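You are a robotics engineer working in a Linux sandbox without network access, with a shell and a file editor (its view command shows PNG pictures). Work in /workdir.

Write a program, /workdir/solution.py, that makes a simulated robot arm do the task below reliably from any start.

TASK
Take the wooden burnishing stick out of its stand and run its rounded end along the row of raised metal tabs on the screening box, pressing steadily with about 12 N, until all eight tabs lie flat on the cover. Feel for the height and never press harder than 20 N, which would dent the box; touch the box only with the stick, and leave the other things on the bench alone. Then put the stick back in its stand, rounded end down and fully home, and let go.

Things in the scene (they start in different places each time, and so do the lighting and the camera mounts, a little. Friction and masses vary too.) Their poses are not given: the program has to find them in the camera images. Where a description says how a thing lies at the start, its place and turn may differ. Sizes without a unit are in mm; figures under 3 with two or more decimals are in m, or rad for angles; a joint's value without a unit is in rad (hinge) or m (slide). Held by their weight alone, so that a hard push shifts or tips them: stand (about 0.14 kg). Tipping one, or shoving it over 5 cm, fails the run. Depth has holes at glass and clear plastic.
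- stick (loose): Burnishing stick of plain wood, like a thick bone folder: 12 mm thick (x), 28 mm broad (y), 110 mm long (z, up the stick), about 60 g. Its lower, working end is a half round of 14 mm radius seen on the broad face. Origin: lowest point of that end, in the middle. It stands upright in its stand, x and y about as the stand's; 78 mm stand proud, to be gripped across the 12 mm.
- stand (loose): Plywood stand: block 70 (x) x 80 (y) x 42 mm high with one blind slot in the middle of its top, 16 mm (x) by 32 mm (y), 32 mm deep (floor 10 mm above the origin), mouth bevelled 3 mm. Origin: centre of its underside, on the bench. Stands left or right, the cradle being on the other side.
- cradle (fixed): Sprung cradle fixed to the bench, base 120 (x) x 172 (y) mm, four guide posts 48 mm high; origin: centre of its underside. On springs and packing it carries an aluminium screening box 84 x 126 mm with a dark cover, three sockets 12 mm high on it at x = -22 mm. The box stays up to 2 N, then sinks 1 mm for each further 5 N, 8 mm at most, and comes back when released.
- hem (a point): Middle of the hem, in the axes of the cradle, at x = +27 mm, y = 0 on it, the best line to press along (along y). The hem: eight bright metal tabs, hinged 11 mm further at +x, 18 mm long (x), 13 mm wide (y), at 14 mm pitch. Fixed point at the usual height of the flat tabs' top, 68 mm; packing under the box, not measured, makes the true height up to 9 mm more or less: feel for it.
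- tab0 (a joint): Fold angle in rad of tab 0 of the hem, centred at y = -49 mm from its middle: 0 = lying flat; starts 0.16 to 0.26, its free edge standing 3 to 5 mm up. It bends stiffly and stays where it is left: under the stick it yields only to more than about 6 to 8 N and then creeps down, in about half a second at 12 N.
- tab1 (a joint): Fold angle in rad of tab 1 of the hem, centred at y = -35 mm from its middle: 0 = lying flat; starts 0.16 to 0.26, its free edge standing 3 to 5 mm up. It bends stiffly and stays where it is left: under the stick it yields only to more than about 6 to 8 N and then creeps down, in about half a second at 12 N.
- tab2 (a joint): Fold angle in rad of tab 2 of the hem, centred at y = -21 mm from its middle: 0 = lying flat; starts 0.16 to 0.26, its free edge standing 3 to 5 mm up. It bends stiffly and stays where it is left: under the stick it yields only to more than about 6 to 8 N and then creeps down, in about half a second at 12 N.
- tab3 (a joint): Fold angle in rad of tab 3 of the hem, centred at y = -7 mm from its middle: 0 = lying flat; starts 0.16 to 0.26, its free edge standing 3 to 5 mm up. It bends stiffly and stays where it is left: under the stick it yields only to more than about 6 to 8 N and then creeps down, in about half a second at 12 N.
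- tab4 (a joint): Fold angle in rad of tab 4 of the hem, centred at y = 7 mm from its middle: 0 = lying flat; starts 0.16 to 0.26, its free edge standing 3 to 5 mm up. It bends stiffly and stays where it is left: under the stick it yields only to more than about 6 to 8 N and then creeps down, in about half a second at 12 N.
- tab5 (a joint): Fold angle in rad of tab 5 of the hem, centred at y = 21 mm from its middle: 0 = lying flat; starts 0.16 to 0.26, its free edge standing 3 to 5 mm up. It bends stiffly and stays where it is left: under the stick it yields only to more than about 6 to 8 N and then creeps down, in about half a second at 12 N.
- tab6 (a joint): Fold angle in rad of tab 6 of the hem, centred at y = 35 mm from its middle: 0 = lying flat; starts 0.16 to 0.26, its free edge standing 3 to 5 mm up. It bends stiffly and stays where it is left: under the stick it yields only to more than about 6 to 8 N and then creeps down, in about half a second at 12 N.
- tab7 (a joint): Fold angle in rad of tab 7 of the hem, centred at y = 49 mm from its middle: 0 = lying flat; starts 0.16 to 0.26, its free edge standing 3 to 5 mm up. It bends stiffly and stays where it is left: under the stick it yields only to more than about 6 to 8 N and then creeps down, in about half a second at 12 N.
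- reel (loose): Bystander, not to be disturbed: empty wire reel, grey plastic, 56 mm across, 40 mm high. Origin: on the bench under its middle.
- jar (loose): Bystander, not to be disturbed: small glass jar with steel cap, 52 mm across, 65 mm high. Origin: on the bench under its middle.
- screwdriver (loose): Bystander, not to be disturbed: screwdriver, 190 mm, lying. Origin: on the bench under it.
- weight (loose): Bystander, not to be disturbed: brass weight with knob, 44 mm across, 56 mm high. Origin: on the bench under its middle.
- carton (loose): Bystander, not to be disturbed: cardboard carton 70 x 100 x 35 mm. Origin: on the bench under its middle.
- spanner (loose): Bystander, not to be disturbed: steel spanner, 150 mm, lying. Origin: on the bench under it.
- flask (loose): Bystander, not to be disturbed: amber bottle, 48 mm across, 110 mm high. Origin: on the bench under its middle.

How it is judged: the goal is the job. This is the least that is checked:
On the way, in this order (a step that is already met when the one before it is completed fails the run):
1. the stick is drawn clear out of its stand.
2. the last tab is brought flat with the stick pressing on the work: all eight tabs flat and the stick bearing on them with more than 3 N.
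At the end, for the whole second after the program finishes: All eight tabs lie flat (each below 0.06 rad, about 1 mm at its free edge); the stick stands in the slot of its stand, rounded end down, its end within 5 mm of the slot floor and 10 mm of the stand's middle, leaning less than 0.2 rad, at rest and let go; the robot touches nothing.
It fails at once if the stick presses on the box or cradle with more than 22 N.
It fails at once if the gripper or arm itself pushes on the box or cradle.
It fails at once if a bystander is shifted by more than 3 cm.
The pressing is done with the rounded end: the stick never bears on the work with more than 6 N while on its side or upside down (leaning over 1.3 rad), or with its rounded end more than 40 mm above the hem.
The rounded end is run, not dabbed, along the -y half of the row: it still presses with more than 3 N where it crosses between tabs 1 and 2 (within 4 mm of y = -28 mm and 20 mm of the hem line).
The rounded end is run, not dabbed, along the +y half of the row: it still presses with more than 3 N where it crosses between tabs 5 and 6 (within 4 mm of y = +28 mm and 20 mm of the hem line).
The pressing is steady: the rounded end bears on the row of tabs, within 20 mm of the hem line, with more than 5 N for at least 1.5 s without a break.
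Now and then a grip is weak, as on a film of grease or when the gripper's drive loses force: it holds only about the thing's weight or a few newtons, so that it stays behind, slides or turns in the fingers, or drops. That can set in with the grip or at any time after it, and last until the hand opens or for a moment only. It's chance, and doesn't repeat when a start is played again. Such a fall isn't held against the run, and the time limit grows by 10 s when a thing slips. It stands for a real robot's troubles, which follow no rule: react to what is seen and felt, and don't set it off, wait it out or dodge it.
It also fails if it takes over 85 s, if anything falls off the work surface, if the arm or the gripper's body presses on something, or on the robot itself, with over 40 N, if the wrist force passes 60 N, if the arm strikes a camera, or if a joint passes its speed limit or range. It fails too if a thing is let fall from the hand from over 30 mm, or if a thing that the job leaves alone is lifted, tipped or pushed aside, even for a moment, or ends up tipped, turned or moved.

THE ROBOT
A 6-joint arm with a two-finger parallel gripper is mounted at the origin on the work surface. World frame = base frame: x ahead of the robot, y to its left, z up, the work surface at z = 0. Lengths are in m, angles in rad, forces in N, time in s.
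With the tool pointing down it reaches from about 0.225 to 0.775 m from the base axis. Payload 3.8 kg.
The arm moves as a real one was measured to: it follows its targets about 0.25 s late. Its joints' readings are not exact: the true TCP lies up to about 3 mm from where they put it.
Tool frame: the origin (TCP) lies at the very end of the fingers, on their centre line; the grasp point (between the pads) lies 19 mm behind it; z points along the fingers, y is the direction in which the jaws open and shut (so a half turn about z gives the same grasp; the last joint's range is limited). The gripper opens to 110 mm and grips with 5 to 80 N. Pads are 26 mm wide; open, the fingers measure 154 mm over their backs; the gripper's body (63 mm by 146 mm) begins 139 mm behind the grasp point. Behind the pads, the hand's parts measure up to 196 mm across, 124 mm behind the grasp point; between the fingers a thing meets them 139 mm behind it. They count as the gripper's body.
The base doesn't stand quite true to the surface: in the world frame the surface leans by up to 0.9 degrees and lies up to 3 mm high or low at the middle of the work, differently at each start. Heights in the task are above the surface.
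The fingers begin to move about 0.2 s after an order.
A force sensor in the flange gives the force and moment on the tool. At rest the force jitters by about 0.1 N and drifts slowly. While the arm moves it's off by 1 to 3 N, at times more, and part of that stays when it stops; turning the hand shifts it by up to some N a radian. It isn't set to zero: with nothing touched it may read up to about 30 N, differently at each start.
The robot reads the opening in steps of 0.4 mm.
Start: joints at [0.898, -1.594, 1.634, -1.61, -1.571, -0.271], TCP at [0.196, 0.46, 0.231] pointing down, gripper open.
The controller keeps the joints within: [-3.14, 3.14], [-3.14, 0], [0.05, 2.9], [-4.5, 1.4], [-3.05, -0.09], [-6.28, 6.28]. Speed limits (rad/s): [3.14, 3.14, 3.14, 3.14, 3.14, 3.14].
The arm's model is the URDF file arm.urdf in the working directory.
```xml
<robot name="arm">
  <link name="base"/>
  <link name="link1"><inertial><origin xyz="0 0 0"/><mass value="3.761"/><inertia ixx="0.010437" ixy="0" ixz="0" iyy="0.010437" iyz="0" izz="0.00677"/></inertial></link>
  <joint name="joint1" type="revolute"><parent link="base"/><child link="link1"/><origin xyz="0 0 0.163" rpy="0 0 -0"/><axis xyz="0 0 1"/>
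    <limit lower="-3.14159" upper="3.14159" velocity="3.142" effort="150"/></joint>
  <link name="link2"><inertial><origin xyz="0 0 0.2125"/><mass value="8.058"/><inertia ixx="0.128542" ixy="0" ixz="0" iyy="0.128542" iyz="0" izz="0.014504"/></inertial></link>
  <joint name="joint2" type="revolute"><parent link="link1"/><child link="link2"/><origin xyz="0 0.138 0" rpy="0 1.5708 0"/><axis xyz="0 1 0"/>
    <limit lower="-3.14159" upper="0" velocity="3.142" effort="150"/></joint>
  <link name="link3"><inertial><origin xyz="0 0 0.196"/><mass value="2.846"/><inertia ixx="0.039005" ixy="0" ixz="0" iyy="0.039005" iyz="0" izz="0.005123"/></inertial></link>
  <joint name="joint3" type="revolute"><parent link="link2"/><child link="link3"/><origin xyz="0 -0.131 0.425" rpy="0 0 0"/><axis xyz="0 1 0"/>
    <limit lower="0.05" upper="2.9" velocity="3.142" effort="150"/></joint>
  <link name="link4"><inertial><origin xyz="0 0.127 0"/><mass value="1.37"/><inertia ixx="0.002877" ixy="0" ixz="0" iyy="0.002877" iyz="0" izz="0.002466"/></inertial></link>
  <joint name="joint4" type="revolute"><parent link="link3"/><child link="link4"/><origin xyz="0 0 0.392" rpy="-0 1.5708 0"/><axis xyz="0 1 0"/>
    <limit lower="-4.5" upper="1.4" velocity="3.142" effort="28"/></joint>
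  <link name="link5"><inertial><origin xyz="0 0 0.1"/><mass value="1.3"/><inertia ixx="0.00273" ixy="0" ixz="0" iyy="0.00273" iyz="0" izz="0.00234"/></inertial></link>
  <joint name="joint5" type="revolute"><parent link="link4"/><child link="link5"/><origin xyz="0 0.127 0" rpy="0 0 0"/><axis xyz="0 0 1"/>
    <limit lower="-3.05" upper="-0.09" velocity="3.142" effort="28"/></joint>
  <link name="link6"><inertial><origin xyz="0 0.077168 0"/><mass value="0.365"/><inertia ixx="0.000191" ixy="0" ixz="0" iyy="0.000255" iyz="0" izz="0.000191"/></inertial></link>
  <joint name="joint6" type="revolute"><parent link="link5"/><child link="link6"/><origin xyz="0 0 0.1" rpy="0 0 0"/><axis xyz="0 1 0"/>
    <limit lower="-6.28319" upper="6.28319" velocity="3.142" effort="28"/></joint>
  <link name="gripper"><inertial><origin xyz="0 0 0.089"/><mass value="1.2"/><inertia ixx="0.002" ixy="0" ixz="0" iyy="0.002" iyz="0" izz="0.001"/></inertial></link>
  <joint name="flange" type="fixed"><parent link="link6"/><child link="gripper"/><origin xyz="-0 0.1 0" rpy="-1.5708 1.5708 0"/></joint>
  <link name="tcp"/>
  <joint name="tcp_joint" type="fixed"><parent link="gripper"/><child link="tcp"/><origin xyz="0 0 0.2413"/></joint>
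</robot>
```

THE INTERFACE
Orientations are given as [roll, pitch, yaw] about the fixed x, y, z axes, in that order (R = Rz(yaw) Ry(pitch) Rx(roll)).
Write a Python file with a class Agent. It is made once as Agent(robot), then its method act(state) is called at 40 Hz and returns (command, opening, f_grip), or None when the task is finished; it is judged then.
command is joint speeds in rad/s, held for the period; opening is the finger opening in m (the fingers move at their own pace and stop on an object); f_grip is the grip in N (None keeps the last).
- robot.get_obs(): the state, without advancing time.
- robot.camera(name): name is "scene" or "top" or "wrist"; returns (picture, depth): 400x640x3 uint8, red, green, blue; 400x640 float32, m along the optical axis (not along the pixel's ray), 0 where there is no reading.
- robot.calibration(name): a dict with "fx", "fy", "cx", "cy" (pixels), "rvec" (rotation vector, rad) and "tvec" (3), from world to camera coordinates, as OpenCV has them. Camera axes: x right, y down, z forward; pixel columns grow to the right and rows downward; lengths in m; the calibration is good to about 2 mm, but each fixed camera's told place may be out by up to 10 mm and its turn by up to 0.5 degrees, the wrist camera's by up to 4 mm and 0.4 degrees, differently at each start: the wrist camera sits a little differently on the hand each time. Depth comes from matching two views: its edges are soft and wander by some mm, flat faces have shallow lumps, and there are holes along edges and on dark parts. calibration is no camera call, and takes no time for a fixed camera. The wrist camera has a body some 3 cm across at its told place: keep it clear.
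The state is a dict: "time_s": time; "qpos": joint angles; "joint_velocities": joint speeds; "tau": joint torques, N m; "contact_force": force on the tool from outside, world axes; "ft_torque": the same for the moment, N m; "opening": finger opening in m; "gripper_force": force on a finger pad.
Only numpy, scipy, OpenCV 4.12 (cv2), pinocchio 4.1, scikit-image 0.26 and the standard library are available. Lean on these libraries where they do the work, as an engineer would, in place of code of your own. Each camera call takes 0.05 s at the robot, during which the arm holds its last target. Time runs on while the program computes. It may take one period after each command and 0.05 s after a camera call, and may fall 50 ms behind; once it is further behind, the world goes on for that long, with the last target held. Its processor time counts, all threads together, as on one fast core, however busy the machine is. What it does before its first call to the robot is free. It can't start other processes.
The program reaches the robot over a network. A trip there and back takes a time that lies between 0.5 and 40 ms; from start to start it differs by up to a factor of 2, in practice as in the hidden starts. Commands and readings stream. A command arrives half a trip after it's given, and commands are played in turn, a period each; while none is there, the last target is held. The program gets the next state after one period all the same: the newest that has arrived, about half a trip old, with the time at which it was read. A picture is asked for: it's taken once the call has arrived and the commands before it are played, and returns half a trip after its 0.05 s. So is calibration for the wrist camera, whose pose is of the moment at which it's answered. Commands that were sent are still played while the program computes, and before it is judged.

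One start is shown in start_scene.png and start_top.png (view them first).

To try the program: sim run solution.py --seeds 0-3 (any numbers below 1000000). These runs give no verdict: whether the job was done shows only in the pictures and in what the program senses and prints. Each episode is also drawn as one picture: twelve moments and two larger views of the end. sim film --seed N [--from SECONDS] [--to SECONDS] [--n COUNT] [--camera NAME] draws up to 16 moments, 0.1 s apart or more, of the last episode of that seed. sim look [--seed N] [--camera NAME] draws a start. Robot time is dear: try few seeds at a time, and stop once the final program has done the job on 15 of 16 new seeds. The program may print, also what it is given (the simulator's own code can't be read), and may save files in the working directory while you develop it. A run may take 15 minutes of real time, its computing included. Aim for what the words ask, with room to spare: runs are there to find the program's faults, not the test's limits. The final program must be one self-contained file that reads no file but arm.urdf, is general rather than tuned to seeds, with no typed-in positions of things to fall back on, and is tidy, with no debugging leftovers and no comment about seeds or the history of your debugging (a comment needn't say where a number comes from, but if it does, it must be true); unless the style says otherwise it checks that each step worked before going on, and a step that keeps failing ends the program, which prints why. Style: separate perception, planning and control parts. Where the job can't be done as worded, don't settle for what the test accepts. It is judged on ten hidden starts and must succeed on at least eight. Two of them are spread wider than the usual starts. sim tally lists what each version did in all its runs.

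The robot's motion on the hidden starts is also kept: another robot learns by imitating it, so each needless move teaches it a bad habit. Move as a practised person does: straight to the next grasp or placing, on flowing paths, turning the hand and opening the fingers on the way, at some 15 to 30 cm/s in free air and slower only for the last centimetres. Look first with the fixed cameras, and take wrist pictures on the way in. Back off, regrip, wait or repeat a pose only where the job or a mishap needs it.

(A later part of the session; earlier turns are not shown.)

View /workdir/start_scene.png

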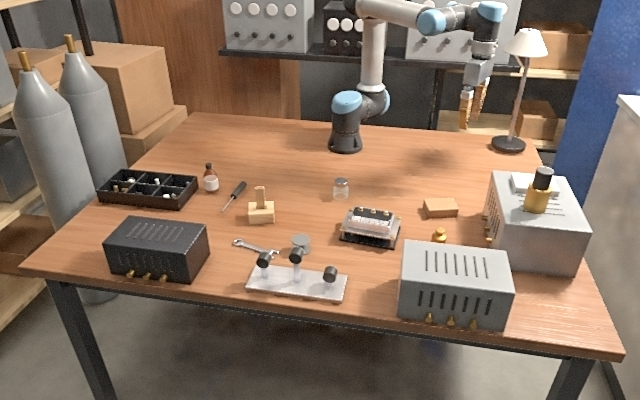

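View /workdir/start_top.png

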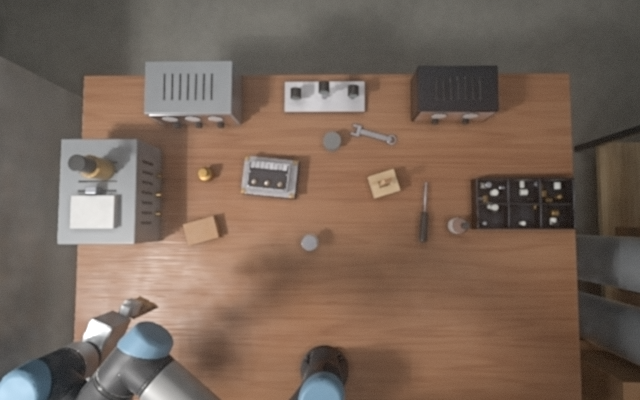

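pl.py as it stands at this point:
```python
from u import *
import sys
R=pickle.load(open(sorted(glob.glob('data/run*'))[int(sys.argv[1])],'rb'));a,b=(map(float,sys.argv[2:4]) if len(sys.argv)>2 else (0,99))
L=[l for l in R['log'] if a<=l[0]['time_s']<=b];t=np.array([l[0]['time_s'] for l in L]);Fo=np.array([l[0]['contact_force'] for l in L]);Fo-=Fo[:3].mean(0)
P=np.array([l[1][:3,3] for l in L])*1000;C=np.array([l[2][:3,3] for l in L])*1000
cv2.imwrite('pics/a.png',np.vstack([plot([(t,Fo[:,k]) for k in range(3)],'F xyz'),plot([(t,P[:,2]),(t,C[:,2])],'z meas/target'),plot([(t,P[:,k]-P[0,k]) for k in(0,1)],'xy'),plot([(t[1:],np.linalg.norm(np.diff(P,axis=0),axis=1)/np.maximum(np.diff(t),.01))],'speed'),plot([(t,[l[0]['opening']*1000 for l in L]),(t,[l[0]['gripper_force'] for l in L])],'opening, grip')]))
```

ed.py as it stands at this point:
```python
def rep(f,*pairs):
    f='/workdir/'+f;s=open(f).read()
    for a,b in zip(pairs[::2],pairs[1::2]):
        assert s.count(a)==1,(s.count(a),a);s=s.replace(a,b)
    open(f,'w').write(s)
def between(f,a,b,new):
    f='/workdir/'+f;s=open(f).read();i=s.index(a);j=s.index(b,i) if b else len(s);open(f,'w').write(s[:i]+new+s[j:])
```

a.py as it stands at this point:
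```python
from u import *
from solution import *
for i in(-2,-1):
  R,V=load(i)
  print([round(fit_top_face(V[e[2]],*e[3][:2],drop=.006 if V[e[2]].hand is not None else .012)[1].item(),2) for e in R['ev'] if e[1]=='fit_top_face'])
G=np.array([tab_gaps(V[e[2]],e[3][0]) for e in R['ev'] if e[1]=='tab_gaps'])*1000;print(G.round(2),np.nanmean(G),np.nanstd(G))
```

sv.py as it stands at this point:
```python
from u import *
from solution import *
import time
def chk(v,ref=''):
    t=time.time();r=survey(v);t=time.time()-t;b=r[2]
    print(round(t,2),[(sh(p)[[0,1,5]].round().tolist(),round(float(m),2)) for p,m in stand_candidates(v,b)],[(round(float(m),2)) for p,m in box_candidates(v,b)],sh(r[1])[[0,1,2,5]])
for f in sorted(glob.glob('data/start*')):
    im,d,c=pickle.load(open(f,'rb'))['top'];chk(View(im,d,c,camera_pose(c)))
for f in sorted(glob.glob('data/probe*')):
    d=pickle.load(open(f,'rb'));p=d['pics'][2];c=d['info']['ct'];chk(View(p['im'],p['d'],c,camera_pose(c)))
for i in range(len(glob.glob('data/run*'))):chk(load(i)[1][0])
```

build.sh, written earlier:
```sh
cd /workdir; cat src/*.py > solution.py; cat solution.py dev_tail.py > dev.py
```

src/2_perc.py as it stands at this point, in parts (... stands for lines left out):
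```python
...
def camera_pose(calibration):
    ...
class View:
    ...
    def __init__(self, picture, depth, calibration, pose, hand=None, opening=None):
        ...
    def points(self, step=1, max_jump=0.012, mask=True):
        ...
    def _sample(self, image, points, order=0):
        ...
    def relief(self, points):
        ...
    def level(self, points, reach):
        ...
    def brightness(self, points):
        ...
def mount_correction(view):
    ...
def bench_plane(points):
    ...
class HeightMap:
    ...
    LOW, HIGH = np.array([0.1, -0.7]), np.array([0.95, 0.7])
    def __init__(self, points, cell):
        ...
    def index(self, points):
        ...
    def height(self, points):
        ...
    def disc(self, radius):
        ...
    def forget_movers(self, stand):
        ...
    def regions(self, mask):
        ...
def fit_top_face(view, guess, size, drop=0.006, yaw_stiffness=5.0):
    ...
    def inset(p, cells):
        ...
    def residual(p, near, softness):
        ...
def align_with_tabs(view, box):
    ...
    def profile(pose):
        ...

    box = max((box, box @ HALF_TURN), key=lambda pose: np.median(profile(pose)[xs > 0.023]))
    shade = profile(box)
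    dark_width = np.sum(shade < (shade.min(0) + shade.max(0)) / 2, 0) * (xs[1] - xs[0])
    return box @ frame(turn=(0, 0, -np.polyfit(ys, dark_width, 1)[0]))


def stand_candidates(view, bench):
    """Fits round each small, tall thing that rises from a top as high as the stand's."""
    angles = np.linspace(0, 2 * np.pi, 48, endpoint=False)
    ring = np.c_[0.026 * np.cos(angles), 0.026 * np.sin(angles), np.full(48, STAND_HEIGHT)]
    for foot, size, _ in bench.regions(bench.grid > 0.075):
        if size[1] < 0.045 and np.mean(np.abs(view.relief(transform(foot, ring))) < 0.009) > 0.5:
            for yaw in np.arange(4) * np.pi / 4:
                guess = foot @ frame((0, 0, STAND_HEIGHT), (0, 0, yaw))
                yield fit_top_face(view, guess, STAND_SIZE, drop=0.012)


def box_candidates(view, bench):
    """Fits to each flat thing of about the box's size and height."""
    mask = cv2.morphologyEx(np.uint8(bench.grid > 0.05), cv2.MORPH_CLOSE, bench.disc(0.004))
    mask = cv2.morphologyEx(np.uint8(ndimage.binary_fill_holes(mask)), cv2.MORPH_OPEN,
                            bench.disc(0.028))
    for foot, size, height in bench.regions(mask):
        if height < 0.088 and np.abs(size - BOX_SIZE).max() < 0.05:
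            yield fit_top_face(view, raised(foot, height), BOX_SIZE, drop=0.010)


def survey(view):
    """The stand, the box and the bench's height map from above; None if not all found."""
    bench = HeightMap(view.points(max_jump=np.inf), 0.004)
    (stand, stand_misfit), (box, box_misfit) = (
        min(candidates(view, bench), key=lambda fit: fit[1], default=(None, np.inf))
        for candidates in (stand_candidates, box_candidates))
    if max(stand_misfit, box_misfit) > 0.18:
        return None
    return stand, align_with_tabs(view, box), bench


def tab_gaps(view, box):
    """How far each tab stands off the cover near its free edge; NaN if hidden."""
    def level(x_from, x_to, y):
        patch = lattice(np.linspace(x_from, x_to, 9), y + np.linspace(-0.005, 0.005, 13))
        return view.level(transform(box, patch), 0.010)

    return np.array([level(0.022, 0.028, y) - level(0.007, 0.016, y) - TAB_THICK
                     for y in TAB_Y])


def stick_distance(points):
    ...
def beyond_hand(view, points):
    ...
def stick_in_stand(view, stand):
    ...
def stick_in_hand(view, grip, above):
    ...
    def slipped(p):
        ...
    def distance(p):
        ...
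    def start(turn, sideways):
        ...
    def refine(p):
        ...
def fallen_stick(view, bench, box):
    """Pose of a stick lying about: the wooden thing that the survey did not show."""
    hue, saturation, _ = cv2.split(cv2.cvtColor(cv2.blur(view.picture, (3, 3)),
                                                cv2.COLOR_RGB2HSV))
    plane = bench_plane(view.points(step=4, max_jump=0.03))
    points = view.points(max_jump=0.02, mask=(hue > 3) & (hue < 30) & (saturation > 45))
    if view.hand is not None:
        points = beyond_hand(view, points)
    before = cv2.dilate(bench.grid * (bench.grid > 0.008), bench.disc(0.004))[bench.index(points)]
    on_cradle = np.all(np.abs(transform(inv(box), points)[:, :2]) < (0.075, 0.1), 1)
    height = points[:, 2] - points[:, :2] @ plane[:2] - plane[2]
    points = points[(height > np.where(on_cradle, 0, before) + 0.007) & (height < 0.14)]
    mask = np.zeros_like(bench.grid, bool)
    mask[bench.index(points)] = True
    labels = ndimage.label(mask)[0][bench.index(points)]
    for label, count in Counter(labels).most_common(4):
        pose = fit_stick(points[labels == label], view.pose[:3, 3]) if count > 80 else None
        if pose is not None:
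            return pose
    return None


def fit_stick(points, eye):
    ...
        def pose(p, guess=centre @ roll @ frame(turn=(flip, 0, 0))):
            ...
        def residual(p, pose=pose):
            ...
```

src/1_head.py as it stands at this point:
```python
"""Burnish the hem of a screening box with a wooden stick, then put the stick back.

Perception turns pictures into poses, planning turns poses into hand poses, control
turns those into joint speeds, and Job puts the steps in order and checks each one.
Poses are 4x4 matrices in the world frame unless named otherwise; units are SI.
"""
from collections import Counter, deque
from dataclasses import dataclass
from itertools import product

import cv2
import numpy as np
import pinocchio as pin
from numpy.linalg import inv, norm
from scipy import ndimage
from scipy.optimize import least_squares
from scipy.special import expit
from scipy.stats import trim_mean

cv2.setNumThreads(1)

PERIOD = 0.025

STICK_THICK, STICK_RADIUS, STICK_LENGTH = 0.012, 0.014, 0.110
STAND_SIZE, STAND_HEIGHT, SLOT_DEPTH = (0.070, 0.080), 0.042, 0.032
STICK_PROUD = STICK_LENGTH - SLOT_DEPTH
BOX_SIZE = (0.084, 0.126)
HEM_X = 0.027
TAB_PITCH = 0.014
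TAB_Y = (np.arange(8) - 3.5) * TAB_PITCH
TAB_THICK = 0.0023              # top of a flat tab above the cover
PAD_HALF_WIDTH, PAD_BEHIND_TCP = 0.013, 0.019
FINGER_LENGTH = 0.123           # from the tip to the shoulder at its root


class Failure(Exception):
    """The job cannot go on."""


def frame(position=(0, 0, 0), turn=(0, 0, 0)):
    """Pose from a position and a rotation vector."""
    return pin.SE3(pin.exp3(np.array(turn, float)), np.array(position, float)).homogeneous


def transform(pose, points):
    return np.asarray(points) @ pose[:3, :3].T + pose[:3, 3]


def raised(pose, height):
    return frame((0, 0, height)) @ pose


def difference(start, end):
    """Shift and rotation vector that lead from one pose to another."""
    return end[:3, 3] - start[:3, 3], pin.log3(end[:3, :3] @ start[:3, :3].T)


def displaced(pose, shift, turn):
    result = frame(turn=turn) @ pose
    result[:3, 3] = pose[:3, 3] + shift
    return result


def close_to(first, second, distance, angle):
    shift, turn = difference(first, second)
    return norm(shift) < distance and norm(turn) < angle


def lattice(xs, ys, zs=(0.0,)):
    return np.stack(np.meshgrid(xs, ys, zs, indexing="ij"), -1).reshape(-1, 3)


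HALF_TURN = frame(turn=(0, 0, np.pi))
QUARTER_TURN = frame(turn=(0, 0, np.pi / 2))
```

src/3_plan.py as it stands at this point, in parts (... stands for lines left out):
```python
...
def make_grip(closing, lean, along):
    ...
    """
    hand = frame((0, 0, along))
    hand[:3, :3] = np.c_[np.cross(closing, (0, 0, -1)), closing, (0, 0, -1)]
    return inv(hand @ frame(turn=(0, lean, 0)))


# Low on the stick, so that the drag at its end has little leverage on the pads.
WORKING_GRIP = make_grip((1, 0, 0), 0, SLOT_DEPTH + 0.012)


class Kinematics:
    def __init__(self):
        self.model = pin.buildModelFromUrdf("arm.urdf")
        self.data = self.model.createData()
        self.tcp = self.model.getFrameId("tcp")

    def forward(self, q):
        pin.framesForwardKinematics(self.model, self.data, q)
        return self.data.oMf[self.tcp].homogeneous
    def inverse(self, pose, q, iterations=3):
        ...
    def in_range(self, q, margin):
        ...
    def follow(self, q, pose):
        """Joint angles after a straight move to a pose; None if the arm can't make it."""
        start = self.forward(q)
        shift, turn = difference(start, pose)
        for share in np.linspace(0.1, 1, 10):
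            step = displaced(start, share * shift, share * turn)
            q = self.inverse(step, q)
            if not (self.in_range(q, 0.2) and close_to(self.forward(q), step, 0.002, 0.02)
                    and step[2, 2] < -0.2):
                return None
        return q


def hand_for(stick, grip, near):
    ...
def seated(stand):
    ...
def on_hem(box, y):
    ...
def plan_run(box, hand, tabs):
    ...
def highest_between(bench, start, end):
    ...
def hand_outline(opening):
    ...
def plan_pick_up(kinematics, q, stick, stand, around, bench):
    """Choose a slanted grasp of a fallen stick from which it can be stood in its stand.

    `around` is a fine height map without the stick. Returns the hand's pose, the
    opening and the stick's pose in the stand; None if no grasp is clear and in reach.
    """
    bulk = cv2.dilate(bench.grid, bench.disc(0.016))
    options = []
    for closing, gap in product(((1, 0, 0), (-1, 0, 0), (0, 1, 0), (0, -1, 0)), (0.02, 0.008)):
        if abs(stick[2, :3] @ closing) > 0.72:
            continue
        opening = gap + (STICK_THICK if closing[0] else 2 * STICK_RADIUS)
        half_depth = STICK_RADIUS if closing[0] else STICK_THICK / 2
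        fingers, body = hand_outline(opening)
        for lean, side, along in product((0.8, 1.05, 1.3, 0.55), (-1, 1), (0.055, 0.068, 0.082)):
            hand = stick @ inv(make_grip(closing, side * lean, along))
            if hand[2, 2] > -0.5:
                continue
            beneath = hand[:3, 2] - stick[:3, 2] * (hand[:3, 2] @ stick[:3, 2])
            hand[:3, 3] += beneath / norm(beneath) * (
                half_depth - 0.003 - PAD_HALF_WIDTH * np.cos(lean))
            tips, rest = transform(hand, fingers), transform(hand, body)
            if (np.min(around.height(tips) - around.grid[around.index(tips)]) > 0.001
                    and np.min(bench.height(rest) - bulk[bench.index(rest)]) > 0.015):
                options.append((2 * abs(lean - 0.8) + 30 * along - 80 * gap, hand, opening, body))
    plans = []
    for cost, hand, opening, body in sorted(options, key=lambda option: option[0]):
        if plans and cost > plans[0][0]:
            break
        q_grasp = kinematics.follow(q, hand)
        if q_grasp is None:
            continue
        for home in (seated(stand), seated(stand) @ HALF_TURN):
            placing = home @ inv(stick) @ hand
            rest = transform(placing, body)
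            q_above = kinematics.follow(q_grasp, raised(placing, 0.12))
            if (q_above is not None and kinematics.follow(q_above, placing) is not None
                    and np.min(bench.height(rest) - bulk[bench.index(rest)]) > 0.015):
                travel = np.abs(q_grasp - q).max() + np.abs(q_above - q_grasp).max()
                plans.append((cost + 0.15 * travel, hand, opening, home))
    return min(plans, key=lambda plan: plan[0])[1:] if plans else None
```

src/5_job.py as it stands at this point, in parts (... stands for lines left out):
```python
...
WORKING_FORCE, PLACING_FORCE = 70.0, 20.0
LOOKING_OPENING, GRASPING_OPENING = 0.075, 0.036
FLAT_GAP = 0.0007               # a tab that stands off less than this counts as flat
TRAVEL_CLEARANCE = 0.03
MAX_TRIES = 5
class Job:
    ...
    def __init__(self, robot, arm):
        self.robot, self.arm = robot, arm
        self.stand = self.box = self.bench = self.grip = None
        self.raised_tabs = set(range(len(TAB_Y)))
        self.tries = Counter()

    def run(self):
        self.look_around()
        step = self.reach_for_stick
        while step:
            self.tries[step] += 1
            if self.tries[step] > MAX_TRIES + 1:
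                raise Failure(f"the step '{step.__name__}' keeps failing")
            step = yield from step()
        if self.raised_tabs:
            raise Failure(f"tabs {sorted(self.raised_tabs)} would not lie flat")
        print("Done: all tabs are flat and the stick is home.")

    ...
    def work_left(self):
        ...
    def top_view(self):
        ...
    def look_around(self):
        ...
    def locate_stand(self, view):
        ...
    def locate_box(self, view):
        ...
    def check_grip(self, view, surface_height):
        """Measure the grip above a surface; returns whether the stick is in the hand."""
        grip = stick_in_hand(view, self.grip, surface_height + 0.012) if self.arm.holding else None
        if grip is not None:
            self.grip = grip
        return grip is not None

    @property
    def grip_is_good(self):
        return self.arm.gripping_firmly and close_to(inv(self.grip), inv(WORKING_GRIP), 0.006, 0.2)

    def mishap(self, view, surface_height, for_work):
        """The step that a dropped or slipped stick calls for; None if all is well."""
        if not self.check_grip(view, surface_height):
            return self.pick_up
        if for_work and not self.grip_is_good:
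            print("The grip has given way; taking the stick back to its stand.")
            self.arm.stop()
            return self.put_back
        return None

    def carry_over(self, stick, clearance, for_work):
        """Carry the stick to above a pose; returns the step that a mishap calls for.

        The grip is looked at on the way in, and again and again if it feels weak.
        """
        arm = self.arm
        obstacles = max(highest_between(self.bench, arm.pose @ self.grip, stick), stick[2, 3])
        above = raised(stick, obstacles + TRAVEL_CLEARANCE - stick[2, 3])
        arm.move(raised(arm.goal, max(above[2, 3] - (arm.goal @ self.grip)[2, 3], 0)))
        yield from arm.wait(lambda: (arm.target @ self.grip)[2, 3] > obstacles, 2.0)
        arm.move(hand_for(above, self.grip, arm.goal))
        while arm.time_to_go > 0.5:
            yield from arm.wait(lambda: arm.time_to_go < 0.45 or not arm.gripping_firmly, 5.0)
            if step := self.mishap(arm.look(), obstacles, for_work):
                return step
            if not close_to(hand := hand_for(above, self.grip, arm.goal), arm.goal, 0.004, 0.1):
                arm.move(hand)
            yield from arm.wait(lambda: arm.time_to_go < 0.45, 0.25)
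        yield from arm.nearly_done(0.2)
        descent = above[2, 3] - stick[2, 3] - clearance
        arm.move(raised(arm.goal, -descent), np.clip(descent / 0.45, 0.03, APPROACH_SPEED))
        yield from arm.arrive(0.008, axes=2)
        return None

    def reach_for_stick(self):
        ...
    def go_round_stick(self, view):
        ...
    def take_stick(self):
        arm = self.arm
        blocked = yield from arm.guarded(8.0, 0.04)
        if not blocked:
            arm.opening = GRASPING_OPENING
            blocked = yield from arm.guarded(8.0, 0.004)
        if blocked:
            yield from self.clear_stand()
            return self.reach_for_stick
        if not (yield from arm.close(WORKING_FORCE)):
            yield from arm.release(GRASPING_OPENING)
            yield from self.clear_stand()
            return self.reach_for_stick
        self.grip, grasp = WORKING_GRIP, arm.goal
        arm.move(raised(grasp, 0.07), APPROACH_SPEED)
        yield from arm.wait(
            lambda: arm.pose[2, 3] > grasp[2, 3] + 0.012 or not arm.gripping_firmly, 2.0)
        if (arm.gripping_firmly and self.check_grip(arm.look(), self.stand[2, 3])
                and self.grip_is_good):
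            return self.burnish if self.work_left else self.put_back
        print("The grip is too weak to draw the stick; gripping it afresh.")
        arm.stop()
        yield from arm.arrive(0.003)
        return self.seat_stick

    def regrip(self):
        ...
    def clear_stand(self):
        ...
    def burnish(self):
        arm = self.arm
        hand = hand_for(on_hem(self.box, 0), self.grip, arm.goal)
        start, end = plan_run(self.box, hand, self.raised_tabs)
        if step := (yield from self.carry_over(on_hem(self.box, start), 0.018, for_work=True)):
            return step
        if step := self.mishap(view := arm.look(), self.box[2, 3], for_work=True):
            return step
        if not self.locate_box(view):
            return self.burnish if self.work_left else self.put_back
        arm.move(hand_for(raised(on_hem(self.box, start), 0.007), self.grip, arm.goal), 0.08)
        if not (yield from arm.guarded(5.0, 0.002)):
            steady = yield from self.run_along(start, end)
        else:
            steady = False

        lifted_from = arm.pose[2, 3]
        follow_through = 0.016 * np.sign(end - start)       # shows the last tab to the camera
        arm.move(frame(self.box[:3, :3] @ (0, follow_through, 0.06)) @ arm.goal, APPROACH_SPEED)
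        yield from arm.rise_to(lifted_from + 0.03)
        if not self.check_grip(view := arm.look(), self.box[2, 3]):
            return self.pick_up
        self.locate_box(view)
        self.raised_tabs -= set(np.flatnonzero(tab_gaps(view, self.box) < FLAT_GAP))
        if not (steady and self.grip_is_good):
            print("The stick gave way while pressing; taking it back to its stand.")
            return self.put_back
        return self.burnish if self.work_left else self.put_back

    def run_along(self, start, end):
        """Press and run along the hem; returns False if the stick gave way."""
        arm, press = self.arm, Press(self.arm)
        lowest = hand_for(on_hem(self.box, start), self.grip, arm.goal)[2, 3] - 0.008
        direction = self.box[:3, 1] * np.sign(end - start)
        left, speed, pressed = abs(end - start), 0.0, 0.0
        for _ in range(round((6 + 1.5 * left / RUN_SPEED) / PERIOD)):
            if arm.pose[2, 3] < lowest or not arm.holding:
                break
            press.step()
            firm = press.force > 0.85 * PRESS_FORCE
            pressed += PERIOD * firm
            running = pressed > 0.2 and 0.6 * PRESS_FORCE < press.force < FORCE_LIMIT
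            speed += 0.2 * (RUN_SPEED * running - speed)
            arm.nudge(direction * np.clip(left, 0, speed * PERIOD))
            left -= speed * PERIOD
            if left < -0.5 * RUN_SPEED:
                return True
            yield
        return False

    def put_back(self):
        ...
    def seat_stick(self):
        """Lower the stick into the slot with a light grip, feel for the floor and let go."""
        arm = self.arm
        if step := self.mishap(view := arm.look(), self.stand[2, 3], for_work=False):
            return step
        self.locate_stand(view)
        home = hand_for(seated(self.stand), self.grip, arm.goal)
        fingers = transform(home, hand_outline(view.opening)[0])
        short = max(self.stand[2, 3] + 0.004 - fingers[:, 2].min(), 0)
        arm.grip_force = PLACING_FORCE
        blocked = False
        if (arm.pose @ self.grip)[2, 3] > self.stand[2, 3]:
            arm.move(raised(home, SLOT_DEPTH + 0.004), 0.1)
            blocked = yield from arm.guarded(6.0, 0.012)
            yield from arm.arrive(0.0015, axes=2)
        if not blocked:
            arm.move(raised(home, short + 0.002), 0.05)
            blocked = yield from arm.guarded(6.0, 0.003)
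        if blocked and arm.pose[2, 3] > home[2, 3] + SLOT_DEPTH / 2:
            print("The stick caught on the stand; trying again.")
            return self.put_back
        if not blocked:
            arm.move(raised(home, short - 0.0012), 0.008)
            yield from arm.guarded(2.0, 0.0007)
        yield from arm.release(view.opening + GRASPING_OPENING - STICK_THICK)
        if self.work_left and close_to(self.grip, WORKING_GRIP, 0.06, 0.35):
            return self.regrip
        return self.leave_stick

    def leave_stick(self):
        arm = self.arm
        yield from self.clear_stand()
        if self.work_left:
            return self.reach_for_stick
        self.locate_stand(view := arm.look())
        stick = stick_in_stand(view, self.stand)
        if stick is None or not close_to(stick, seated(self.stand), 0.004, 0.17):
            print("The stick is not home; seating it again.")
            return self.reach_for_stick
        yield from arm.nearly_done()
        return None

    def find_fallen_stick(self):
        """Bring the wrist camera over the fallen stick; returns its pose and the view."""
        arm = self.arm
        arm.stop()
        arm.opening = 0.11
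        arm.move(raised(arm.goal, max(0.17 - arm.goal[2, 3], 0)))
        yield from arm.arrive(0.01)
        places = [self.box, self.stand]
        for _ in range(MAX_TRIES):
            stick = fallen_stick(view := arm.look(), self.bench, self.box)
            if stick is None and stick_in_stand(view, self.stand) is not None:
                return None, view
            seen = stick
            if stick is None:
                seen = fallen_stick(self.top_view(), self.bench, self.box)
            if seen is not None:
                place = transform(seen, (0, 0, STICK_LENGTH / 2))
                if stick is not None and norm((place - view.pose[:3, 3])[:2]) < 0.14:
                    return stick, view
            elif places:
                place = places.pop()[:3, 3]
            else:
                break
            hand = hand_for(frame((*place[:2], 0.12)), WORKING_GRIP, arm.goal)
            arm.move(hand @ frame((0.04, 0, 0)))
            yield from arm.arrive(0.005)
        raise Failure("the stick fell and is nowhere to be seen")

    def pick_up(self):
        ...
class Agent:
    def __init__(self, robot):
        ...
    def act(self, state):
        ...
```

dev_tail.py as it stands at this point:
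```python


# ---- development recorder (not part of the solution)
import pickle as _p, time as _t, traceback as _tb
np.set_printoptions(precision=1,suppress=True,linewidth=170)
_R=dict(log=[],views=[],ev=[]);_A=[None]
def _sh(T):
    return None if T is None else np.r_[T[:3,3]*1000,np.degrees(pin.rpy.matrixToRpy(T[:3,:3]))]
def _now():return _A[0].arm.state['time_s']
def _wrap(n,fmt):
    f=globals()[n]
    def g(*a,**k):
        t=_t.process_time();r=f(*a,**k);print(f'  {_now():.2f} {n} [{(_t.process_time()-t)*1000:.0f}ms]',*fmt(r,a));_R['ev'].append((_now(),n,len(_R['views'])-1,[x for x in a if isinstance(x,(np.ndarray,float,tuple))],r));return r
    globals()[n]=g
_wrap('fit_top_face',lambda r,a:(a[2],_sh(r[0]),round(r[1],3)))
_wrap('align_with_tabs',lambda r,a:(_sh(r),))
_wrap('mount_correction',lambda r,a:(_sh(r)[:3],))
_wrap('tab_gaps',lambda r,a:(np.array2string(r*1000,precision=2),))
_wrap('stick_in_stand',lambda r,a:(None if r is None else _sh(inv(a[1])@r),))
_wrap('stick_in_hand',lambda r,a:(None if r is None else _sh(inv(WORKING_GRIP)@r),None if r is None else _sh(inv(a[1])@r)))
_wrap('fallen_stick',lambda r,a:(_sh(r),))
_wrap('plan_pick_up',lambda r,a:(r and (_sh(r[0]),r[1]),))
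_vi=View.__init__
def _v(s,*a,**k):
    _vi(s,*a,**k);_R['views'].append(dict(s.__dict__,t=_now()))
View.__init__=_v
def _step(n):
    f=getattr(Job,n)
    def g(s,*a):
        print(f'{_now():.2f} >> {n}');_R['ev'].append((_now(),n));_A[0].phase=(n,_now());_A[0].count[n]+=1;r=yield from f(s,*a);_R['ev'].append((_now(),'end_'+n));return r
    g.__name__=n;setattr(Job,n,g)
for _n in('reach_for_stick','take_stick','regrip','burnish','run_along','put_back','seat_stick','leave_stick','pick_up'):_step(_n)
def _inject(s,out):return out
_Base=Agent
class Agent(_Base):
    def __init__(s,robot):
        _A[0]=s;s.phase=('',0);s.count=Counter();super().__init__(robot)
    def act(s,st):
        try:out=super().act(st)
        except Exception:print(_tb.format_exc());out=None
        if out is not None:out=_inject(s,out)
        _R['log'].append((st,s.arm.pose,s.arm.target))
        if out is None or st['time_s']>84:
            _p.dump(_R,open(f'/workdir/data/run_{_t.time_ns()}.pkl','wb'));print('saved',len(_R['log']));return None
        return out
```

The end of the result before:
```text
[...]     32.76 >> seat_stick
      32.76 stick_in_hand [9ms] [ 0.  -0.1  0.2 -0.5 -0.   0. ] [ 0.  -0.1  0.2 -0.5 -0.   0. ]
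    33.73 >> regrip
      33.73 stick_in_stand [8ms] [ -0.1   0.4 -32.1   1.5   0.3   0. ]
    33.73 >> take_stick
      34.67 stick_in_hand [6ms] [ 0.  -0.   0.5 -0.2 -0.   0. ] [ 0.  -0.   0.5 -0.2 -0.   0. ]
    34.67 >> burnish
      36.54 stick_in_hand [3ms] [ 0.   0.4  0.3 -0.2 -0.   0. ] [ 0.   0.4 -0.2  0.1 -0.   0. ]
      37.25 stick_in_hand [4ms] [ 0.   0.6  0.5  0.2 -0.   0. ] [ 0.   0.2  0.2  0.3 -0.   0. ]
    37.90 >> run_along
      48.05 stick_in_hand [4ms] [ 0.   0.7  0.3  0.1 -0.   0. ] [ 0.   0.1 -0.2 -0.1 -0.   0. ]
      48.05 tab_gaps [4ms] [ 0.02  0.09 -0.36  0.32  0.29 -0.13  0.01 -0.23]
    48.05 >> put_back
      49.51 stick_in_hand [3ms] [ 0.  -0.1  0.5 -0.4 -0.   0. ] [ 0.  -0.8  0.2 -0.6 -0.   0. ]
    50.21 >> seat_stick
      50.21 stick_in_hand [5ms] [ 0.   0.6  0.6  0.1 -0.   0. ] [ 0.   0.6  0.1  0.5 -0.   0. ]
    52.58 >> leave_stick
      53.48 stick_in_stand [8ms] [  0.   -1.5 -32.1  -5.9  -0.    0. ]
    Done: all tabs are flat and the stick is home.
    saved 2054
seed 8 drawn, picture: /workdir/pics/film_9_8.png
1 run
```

```bash
cd /workdir; sim film --seed 8 --from 6.3 --to 20 --n 12; python pl.py -1 5 36
```

View /workdir/pics/a.png

View /workdir/pics/film_9_8.png

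```text
picture: /workdir/pics/part_1_8.png
```

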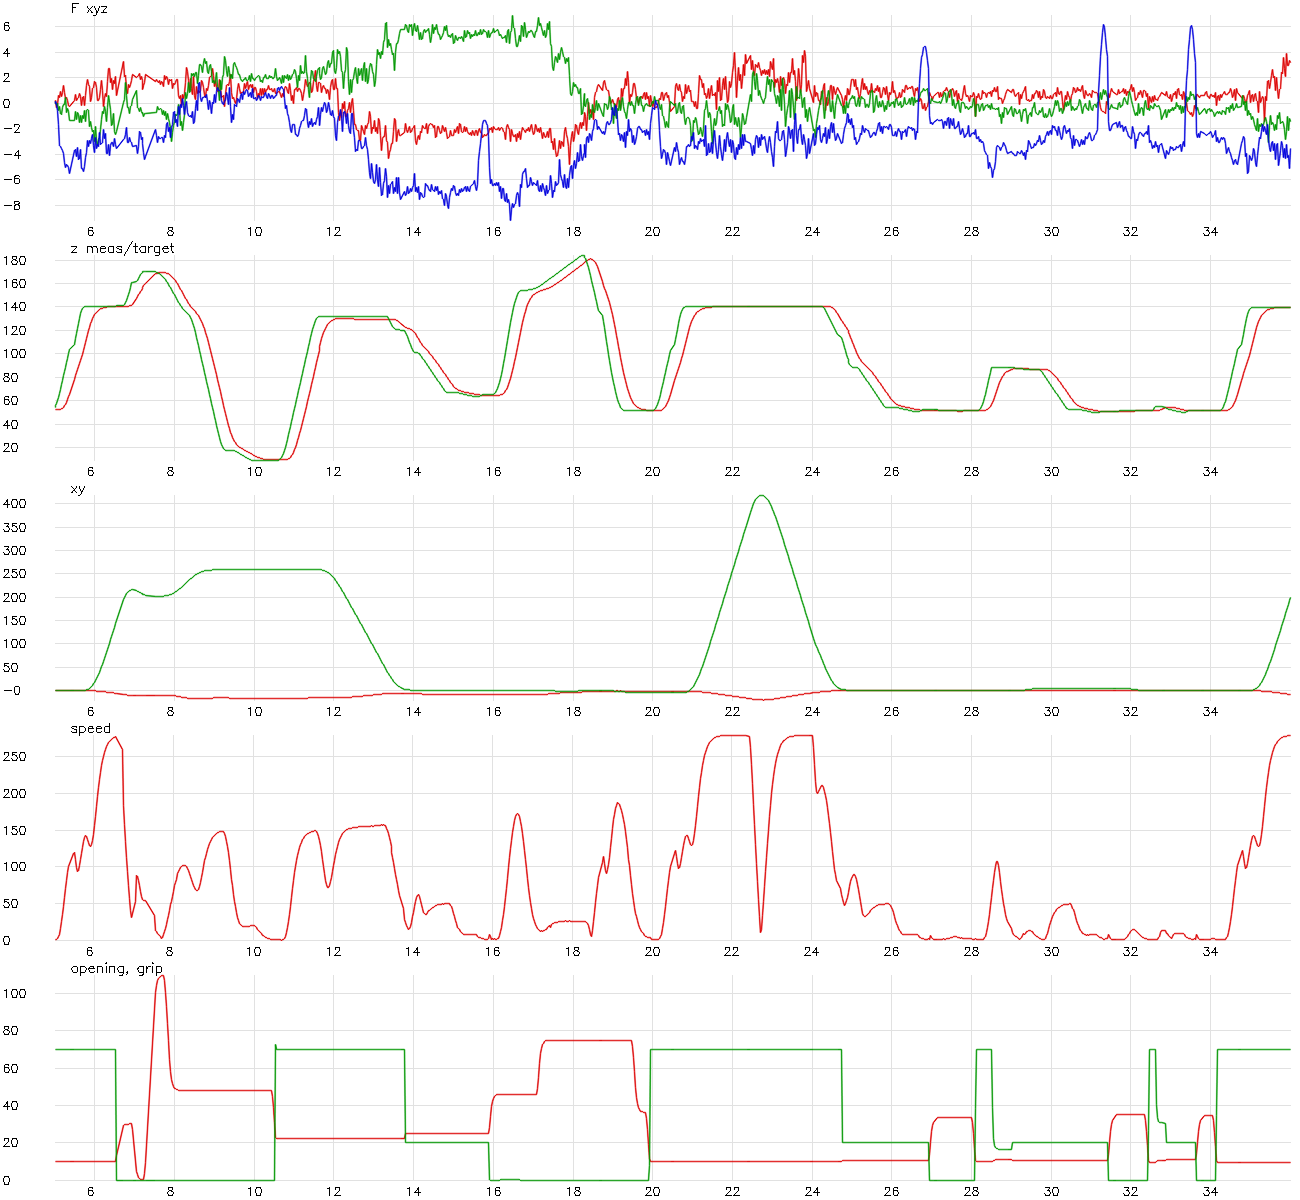

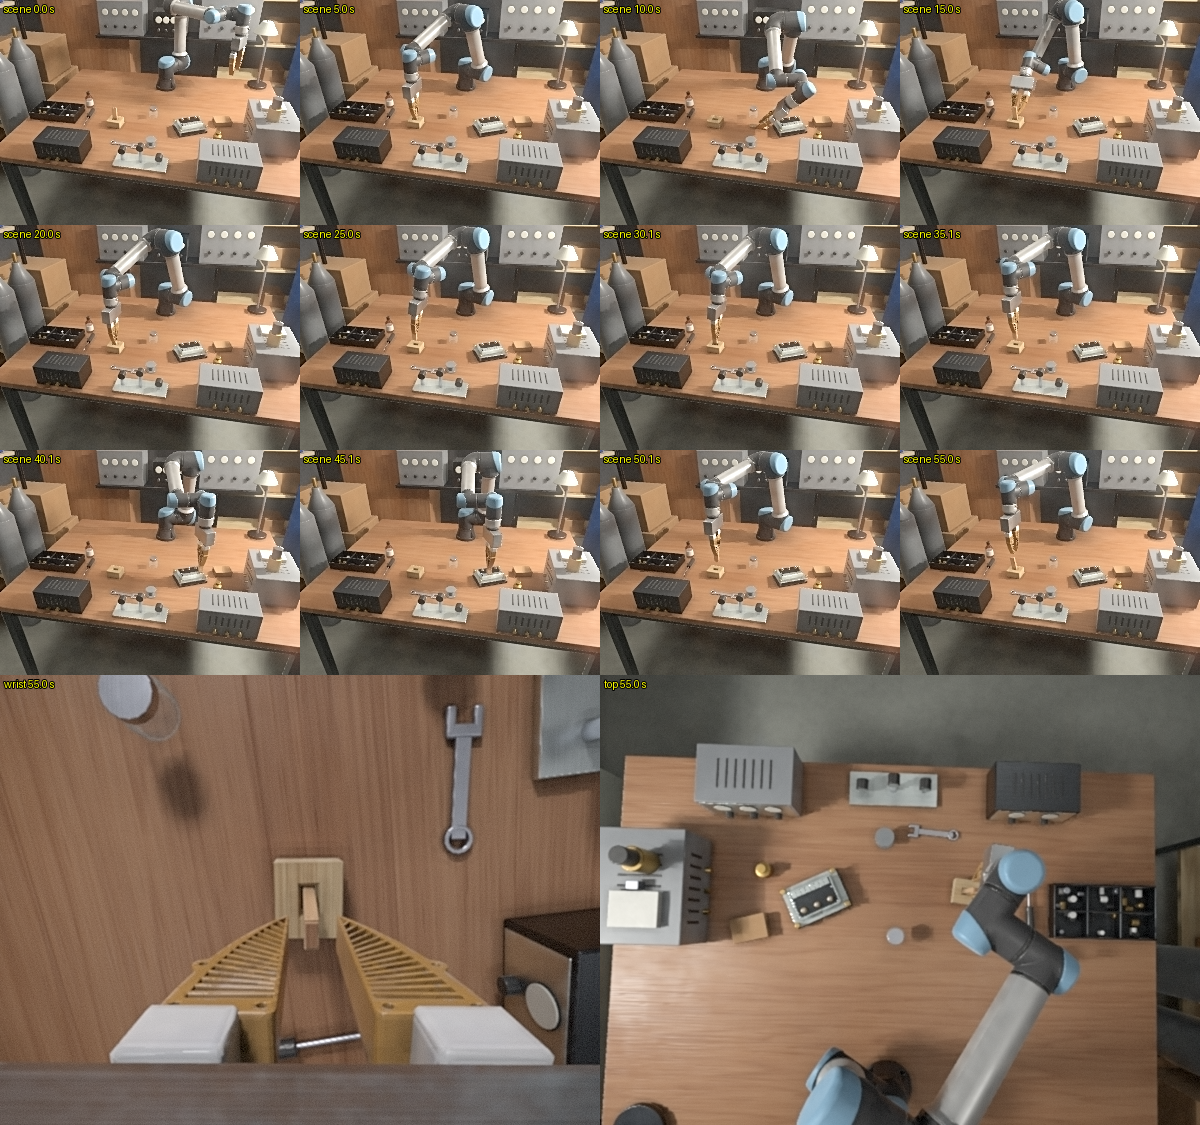

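```bash
cd /workdir; python - <<'E'
from ed import *
between('src/2_perc.py','def stand_candidates','def box_candidates','''def stand_candidates(view, bench, box):
    """Fits round each small, tall thing that rises from a block as high as the stand."""
    angles = np.linspace(0, 2 * np.pi, 48, endpoint=False)
    circle = np.c_[np.cos(angles), np.sin(angles), np.zeros_like(angles)]

    def share_at(foot, radius, height):
        ring = transform(raised(foot, height), radius * circle)
        return np.mean(np.abs(view.relief(ring)) < 0.009)

    tall = cv2.morphologyEx(np.uint8(bench.grid > 0.075), cv2.MORPH_CLOSE, np.ones((4, 4)))
    for foot, size, _ in bench.regions(tall):
        if (size[1] < 0.05 and not over_cradle(box, foot[:3, 3])
                and share_at(foot, 0.026, STAND_HEIGHT) > 0.5 and share_at(foot, 0.07, 0) > 0.4):
            for yaw in np.arange(4) * np.pi / 4:
                guess = foot @ frame((0, 0, STAND_HEIGHT), (0, 0, yaw))
                yield fit_top_face(view, guess, STAND_SIZE, drop=0.012)


'''.replace('(4, 4)','(5, 5)'))
rep('src/2_perc.py','def stand_candidates','''def over_cradle(box, points):
    return np.all(np.abs(transform(inv(box), points)[..., :2]) < CRADLE_SIZE / 2 + 0.015, -1)


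def stand_candidates''',
'''    on_cradle = np.all(np.abs(transform(inv(box), points)[:, :2]) < (0.075, 0.1), 1)
''','''    before[over_cradle(box, points)] = 0        # colour alone tells wood from the metal there
''','np.where(on_cradle, 0, before)','before')
between('src/2_perc.py','    (stand, stand_misfit), (box','def tab_gaps','''
    def best(fits):
        pose, misfit = min(fits, key=lambda fit: fit[1], default=(None, np.inf))
        return pose if misfit < 0.18 else None

    box = best(box_candidates(view, bench))
    stand = None if box is None else best(stand_candidates(view, bench, box))
    return None if stand is None else (stand, align_with_tabs(view, box), bench)


''')
rep('src/1_head.py','BOX_SIZE = (0.084, 0.126)','CRADLE_SIZE, BOX_SIZE = np.array([0.120, 0.172]), (0.084, 0.126)')
rep('src/3_plan.py','''                    and step[2, 2] < -0.2):
                return None
        return q
''','''                    and step[2, 2] < -0.2 and abs(q[4] + np.pi / 2) < MAX_WRIST_SWING):
                return None
        return q

    def skeleton(self, q):
        """Points along the arm from the elbow to the last joint."""
        self.forward(q)
        joints = np.array([self.data.oMi[joint].translation for joint in range(3, 7)])
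        return np.linspace(joints[:-1], joints[1:], 8).reshape(-1, 3)
''','''SLOT_DEPTH + 0.012)
''','''SLOT_DEPTH + 0.012)
# The stick cannot balance on its round end. Set down leaning slightly towards one end of
# the slot, it comes to rest against that end instead of toppling right across.
RESTING_LEAN = frame((0, -0.0004, 0), (0.035, 0, 0))
MAX_WRIST_SWING = 1.05          # keeps the gripper and its camera away from the forearm
''','''    options = []
''','''    wide_bulk = cv2.dilate(bench.grid, bench.disc(0.06))

    def clear(points, grid, margin):
        return np.min(bench.height(points) - grid[bench.index(points)]) > margin

    def reach(q, hand):
        q = None if q is None else kinematics.follow(q, hand)
        return q if q is not None and clear(kinematics.skeleton(q), wide_bulk, 0.07) else None

    options = []
''','''np.min(bench.height(rest) - bulk[bench.index(rest)]) > 0.015):
                options''','''clear(rest, bulk, 0.015)):
                options''')
between('src/3_plan.py','        q_grasp = kinematics.follow','                travel =','''        q_grasp = reach(q, hand)
        for home in (seated(stand), seated(stand) @ HALF_TURN):
            placing = home @ inv(stick) @ hand
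            q_above = reach(q_grasp, raised(placing, 0.12))
            if reach(q_above, placing) is not None and clear(transform(placing, body), bulk, 0.015):
''')
between('src/5_job.py','    @property\n    def grip_is_good','    def carry_over','''    def grip_holds(self, expected, angle):
        """Whether the grip is firm and the stick sits in it about as expected."""
        return self.arm.gripping_firmly and close_to(inv(self.grip), inv(expected), 0.006, angle)

    def mishap(self, view, surface_height, for_work):
        """The step that a dropped or slipped stick calls for; None if all is well."""
        arm = self.arm
        seen = self.check_grip(view, surface_height)
        if not seen and (yield from arm.wait(lambda: not arm.holding, 0.6)):
            return self.pick_up
        if for_work and not (seen and self.grip_holds(self.drawn_grip, 0.12)):
            print("The grip has given way; taking the stick back to its stand.")
            arm.stop()
            return self.put_back
        return None

''')
rep('src/5_job.py','self.bench = self.grip = None','self.bench = self.grip = self.drawn_grip = None',
'returns whether the stick is in the hand.','returns whether the stick is seen in it.',
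'if step := self.mishap(arm.look(), obstacles, for_work):','if step := (yield from self.mishap(arm.look(), obstacles, for_work)):',
'''        if step := self.mishap(view := arm.look(), self.box[2, 3], for_work=True):''','''        view = arm.look()
        if step := (yield from self.mishap(view, self.box[2, 3], for_work=True)):''',
'''        if step := self.mishap(view := arm.look(), self.stand[2, 3], for_work=False):''','''        view = arm.look()
        if step := (yield from self.mishap(view, self.stand[2, 3], for_work=False)):''',
'''                and self.grip_is_good):
''','''                and self.grip_holds(WORKING_GRIP, 0.27)):
            self.drawn_grip = self.grip
''','MAX_TRIES + 1:','2 * MAX_TRIES:',
'''        home = hand_for(seated(self.stand), self.grip, arm.goal)''','''        home = hand_for(seated(self.stand), self.grip @ inv(RESTING_LEAN), arm.goal)''',
'''        arm.grip_force = PLACING_FORCE
''','','''            arm.move(raised(home, short + 0.002)''','''            arm.grip_force = PLACING_FORCE
            arm.move(raised(home, short + 0.002)''','0.06, 0.35','0.08, 0.35','0.004, 0.17','0.004, 0.135',
'''            stick = fallen_stick(view := arm.look(), self.bench, self.box)
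            if stick is None and stick_in_stand(view, self.stand) is not None:
                return None, view
            seen = stick
''','''            view = arm.look()
            if stick_in_stand(view, self.stand) is not None:
                return None, view
            seen = stick = fallen_stick(view, self.bench, self.box)
''')
between('src/5_job.py','        if not (yield from arm.guarded(5.0, 0.002))','        lifted_from','''        blocked = yield from arm.guarded(5.0, 0.002)
        steady = not blocked and (yield from self.run_along(start, end))

''')
between('src/5_job.py','        if not self.check_grip(view := arm.look(), self.box','    def run_along','''        self.locate_box(view := arm.look())
        self.raised_tabs -= set(np.flatnonzero(tab_gaps(view, self.box) < FLAT_GAP))
        if step := (yield from self.mishap(view, self.box[2, 3], for_work=self.work_left)):
            return step
        if not steady:
            print("The pressing broke off; taking the stick back to its stand.")
        return self.burnish if steady and self.work_left else self.put_back

''')
rep('dev_tail.py',"        try:out=super()","        if _spoof(s):st=dict(st,gripper_force=70.)\n        try:out=super()","def _inject(s,out)","def _spoof(s):return False\ndef _inject(s,out)")
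E
sh build.sh; python sv.py
cat > inj.sh <<'E'
# usage: inj.sh seed "[(phase,count,t0,t1,opening,force),...]"
cd /workdir; sh build.sh; cp dev.py fault.py; cat >> fault.py <<X
def _on(s,extra=0):
    for f in $2:
        if s.phase[0]==f[0] and s.count[f[0]]==f[1] and f[2]<_now()-s.phase[1]<f[3]+extra: return f
def _inject(s,out):
    f=_on(s);return (out[0],f[4],f[5]) if f and out[1]==0 else out
def _spoof(s):return bool(_on(s,.4)) and s.arm.opening==0 and s.arm.state['opening']<.015
X
sim run fault.py --seeds $1 | grep -v 'fit_top_face\|align_with'
E
sh inj.sh 9 "[('take_stick',1,0,9,.0135,70),('run_along',1,5,20,.0128,5)]"; python pl.py -1
```

View /workdir/pics/a.png

```text
seed 9: ran (22.11 s, 0.71 s of it while the program computed)
  peaks (forces smoothed over 0.04 s; joint_speed as a share of its limit): {'wrist_N': 14.64, 'joint_speed': 0.41}
  printed:
      0.02 mount_correction [26ms] [0.9 2.  1.1]
    0.02 >> reach_for_stick
      2.77 stick_in_stand [12ms] [ -0.2  -0.3 -32.1  -1.2   0.9  -0. ]
    2.77 >> take_stick
      4.58 stick_in_hand [6ms] [  0.   -0.8 -16.7  -1.3  -0.    0. ] [  0.   -0.8 -16.7  -1.3  -0.    0. ]
    The grip is too weak to draw the stick; gripping it afresh.
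    4.97 >> seat_stick
      4.97 stick_in_hand [6ms] [  0.    0.3 -46.1  -0.3  -0.    0. ] [  0.    1.8 -29.4   1.1  -0.    0. ]
    6.00 >> regrip
      6.00 stick_in_stand [7ms] [ -0.1  -1.2 -31.9  -5.1   0.3  -0. ]
    6.00 >> take_stick
      7.72 stick_in_hand [9ms] [ 0.   1.3 -0.2  2.4 -0.   0. ] [ 0.   1.3 -0.2  2.4 -0.   0. ]
    7.72 >> burnish
      8.35 stick_in_hand [8ms] [ 0.   2.  -0.2  2.7 -0.   0. ] [ 0.   0.7  0.   0.4 -0.   0. ]
      9.05 stick_in_hand [8ms] [ 0.   1.4 -0.2  2.5 -0.   0. ] [ 0.  -0.6 -0.  -0.2 -0.   0. ]
    9.70 >> run_along
      15.97 tab_gaps [4ms] [  nan   nan   nan  2.82 -0.34 -0.18 -0.07  0.06]
      15.97 stick_in_hand [4ms] None None
    The grip has given way; taking the stick back to its stand.
    16.65 >> put_back
      16.68 stick_in_hand [4ms] None None
    16.93 >> pick_up
    The stick is out of the hand; looking for it.
      17.07 stick_in_stand [5ms] None
      17.07 fallen_stick [175ms] None
      17.07 fallen_stick [20ms] None
      18.52 stick_in_stand [8ms] None
      18.52 fallen_stick [240ms] None
      18.52 fallen_stick [69ms] [732.2 -80.    1.1   1.  -86.4 157.2]
      20.50 stick_in_stand [5ms] None
      20.50 fallen_stick [71ms] [709.5 -87.    1.3   0.5 -83.4 162. ]
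      20.50 plan_pick_up [55ms] None
    Stopped: the stick lies where it cannot be grasped safely.
    saved 756
seed 9 drawn, picture: /workdir/pics/film_10_9.png
1 run
Traceback (most recent call last):
  File "/workdir/sv.py", line 8, in <module>
    im,d,c=pickle.load(open(f,'rb'))['top'];chk(View(im,d,c,camera_pose(c)))
                                            ~~~^^^^^^^^^^^^^^^^^^^^^^^^^^^^^
  File "/workdir/sv.py", line 6, in chk
    print(round(t,2),[(sh(p)[[0,1,5]].round().tolist(),round(float(m),2)) for p,m in stand_candidates(v,b)],[(round(float(m),2)) for p,m in box_candidates(v,b)],sh(r[1])[[0,1,2,5]])
                                                                                     ~~~~~~~~~~~~~~~~^^^^^
TypeError: stand_candidates() missing 1 required positional argument: 'box'
```

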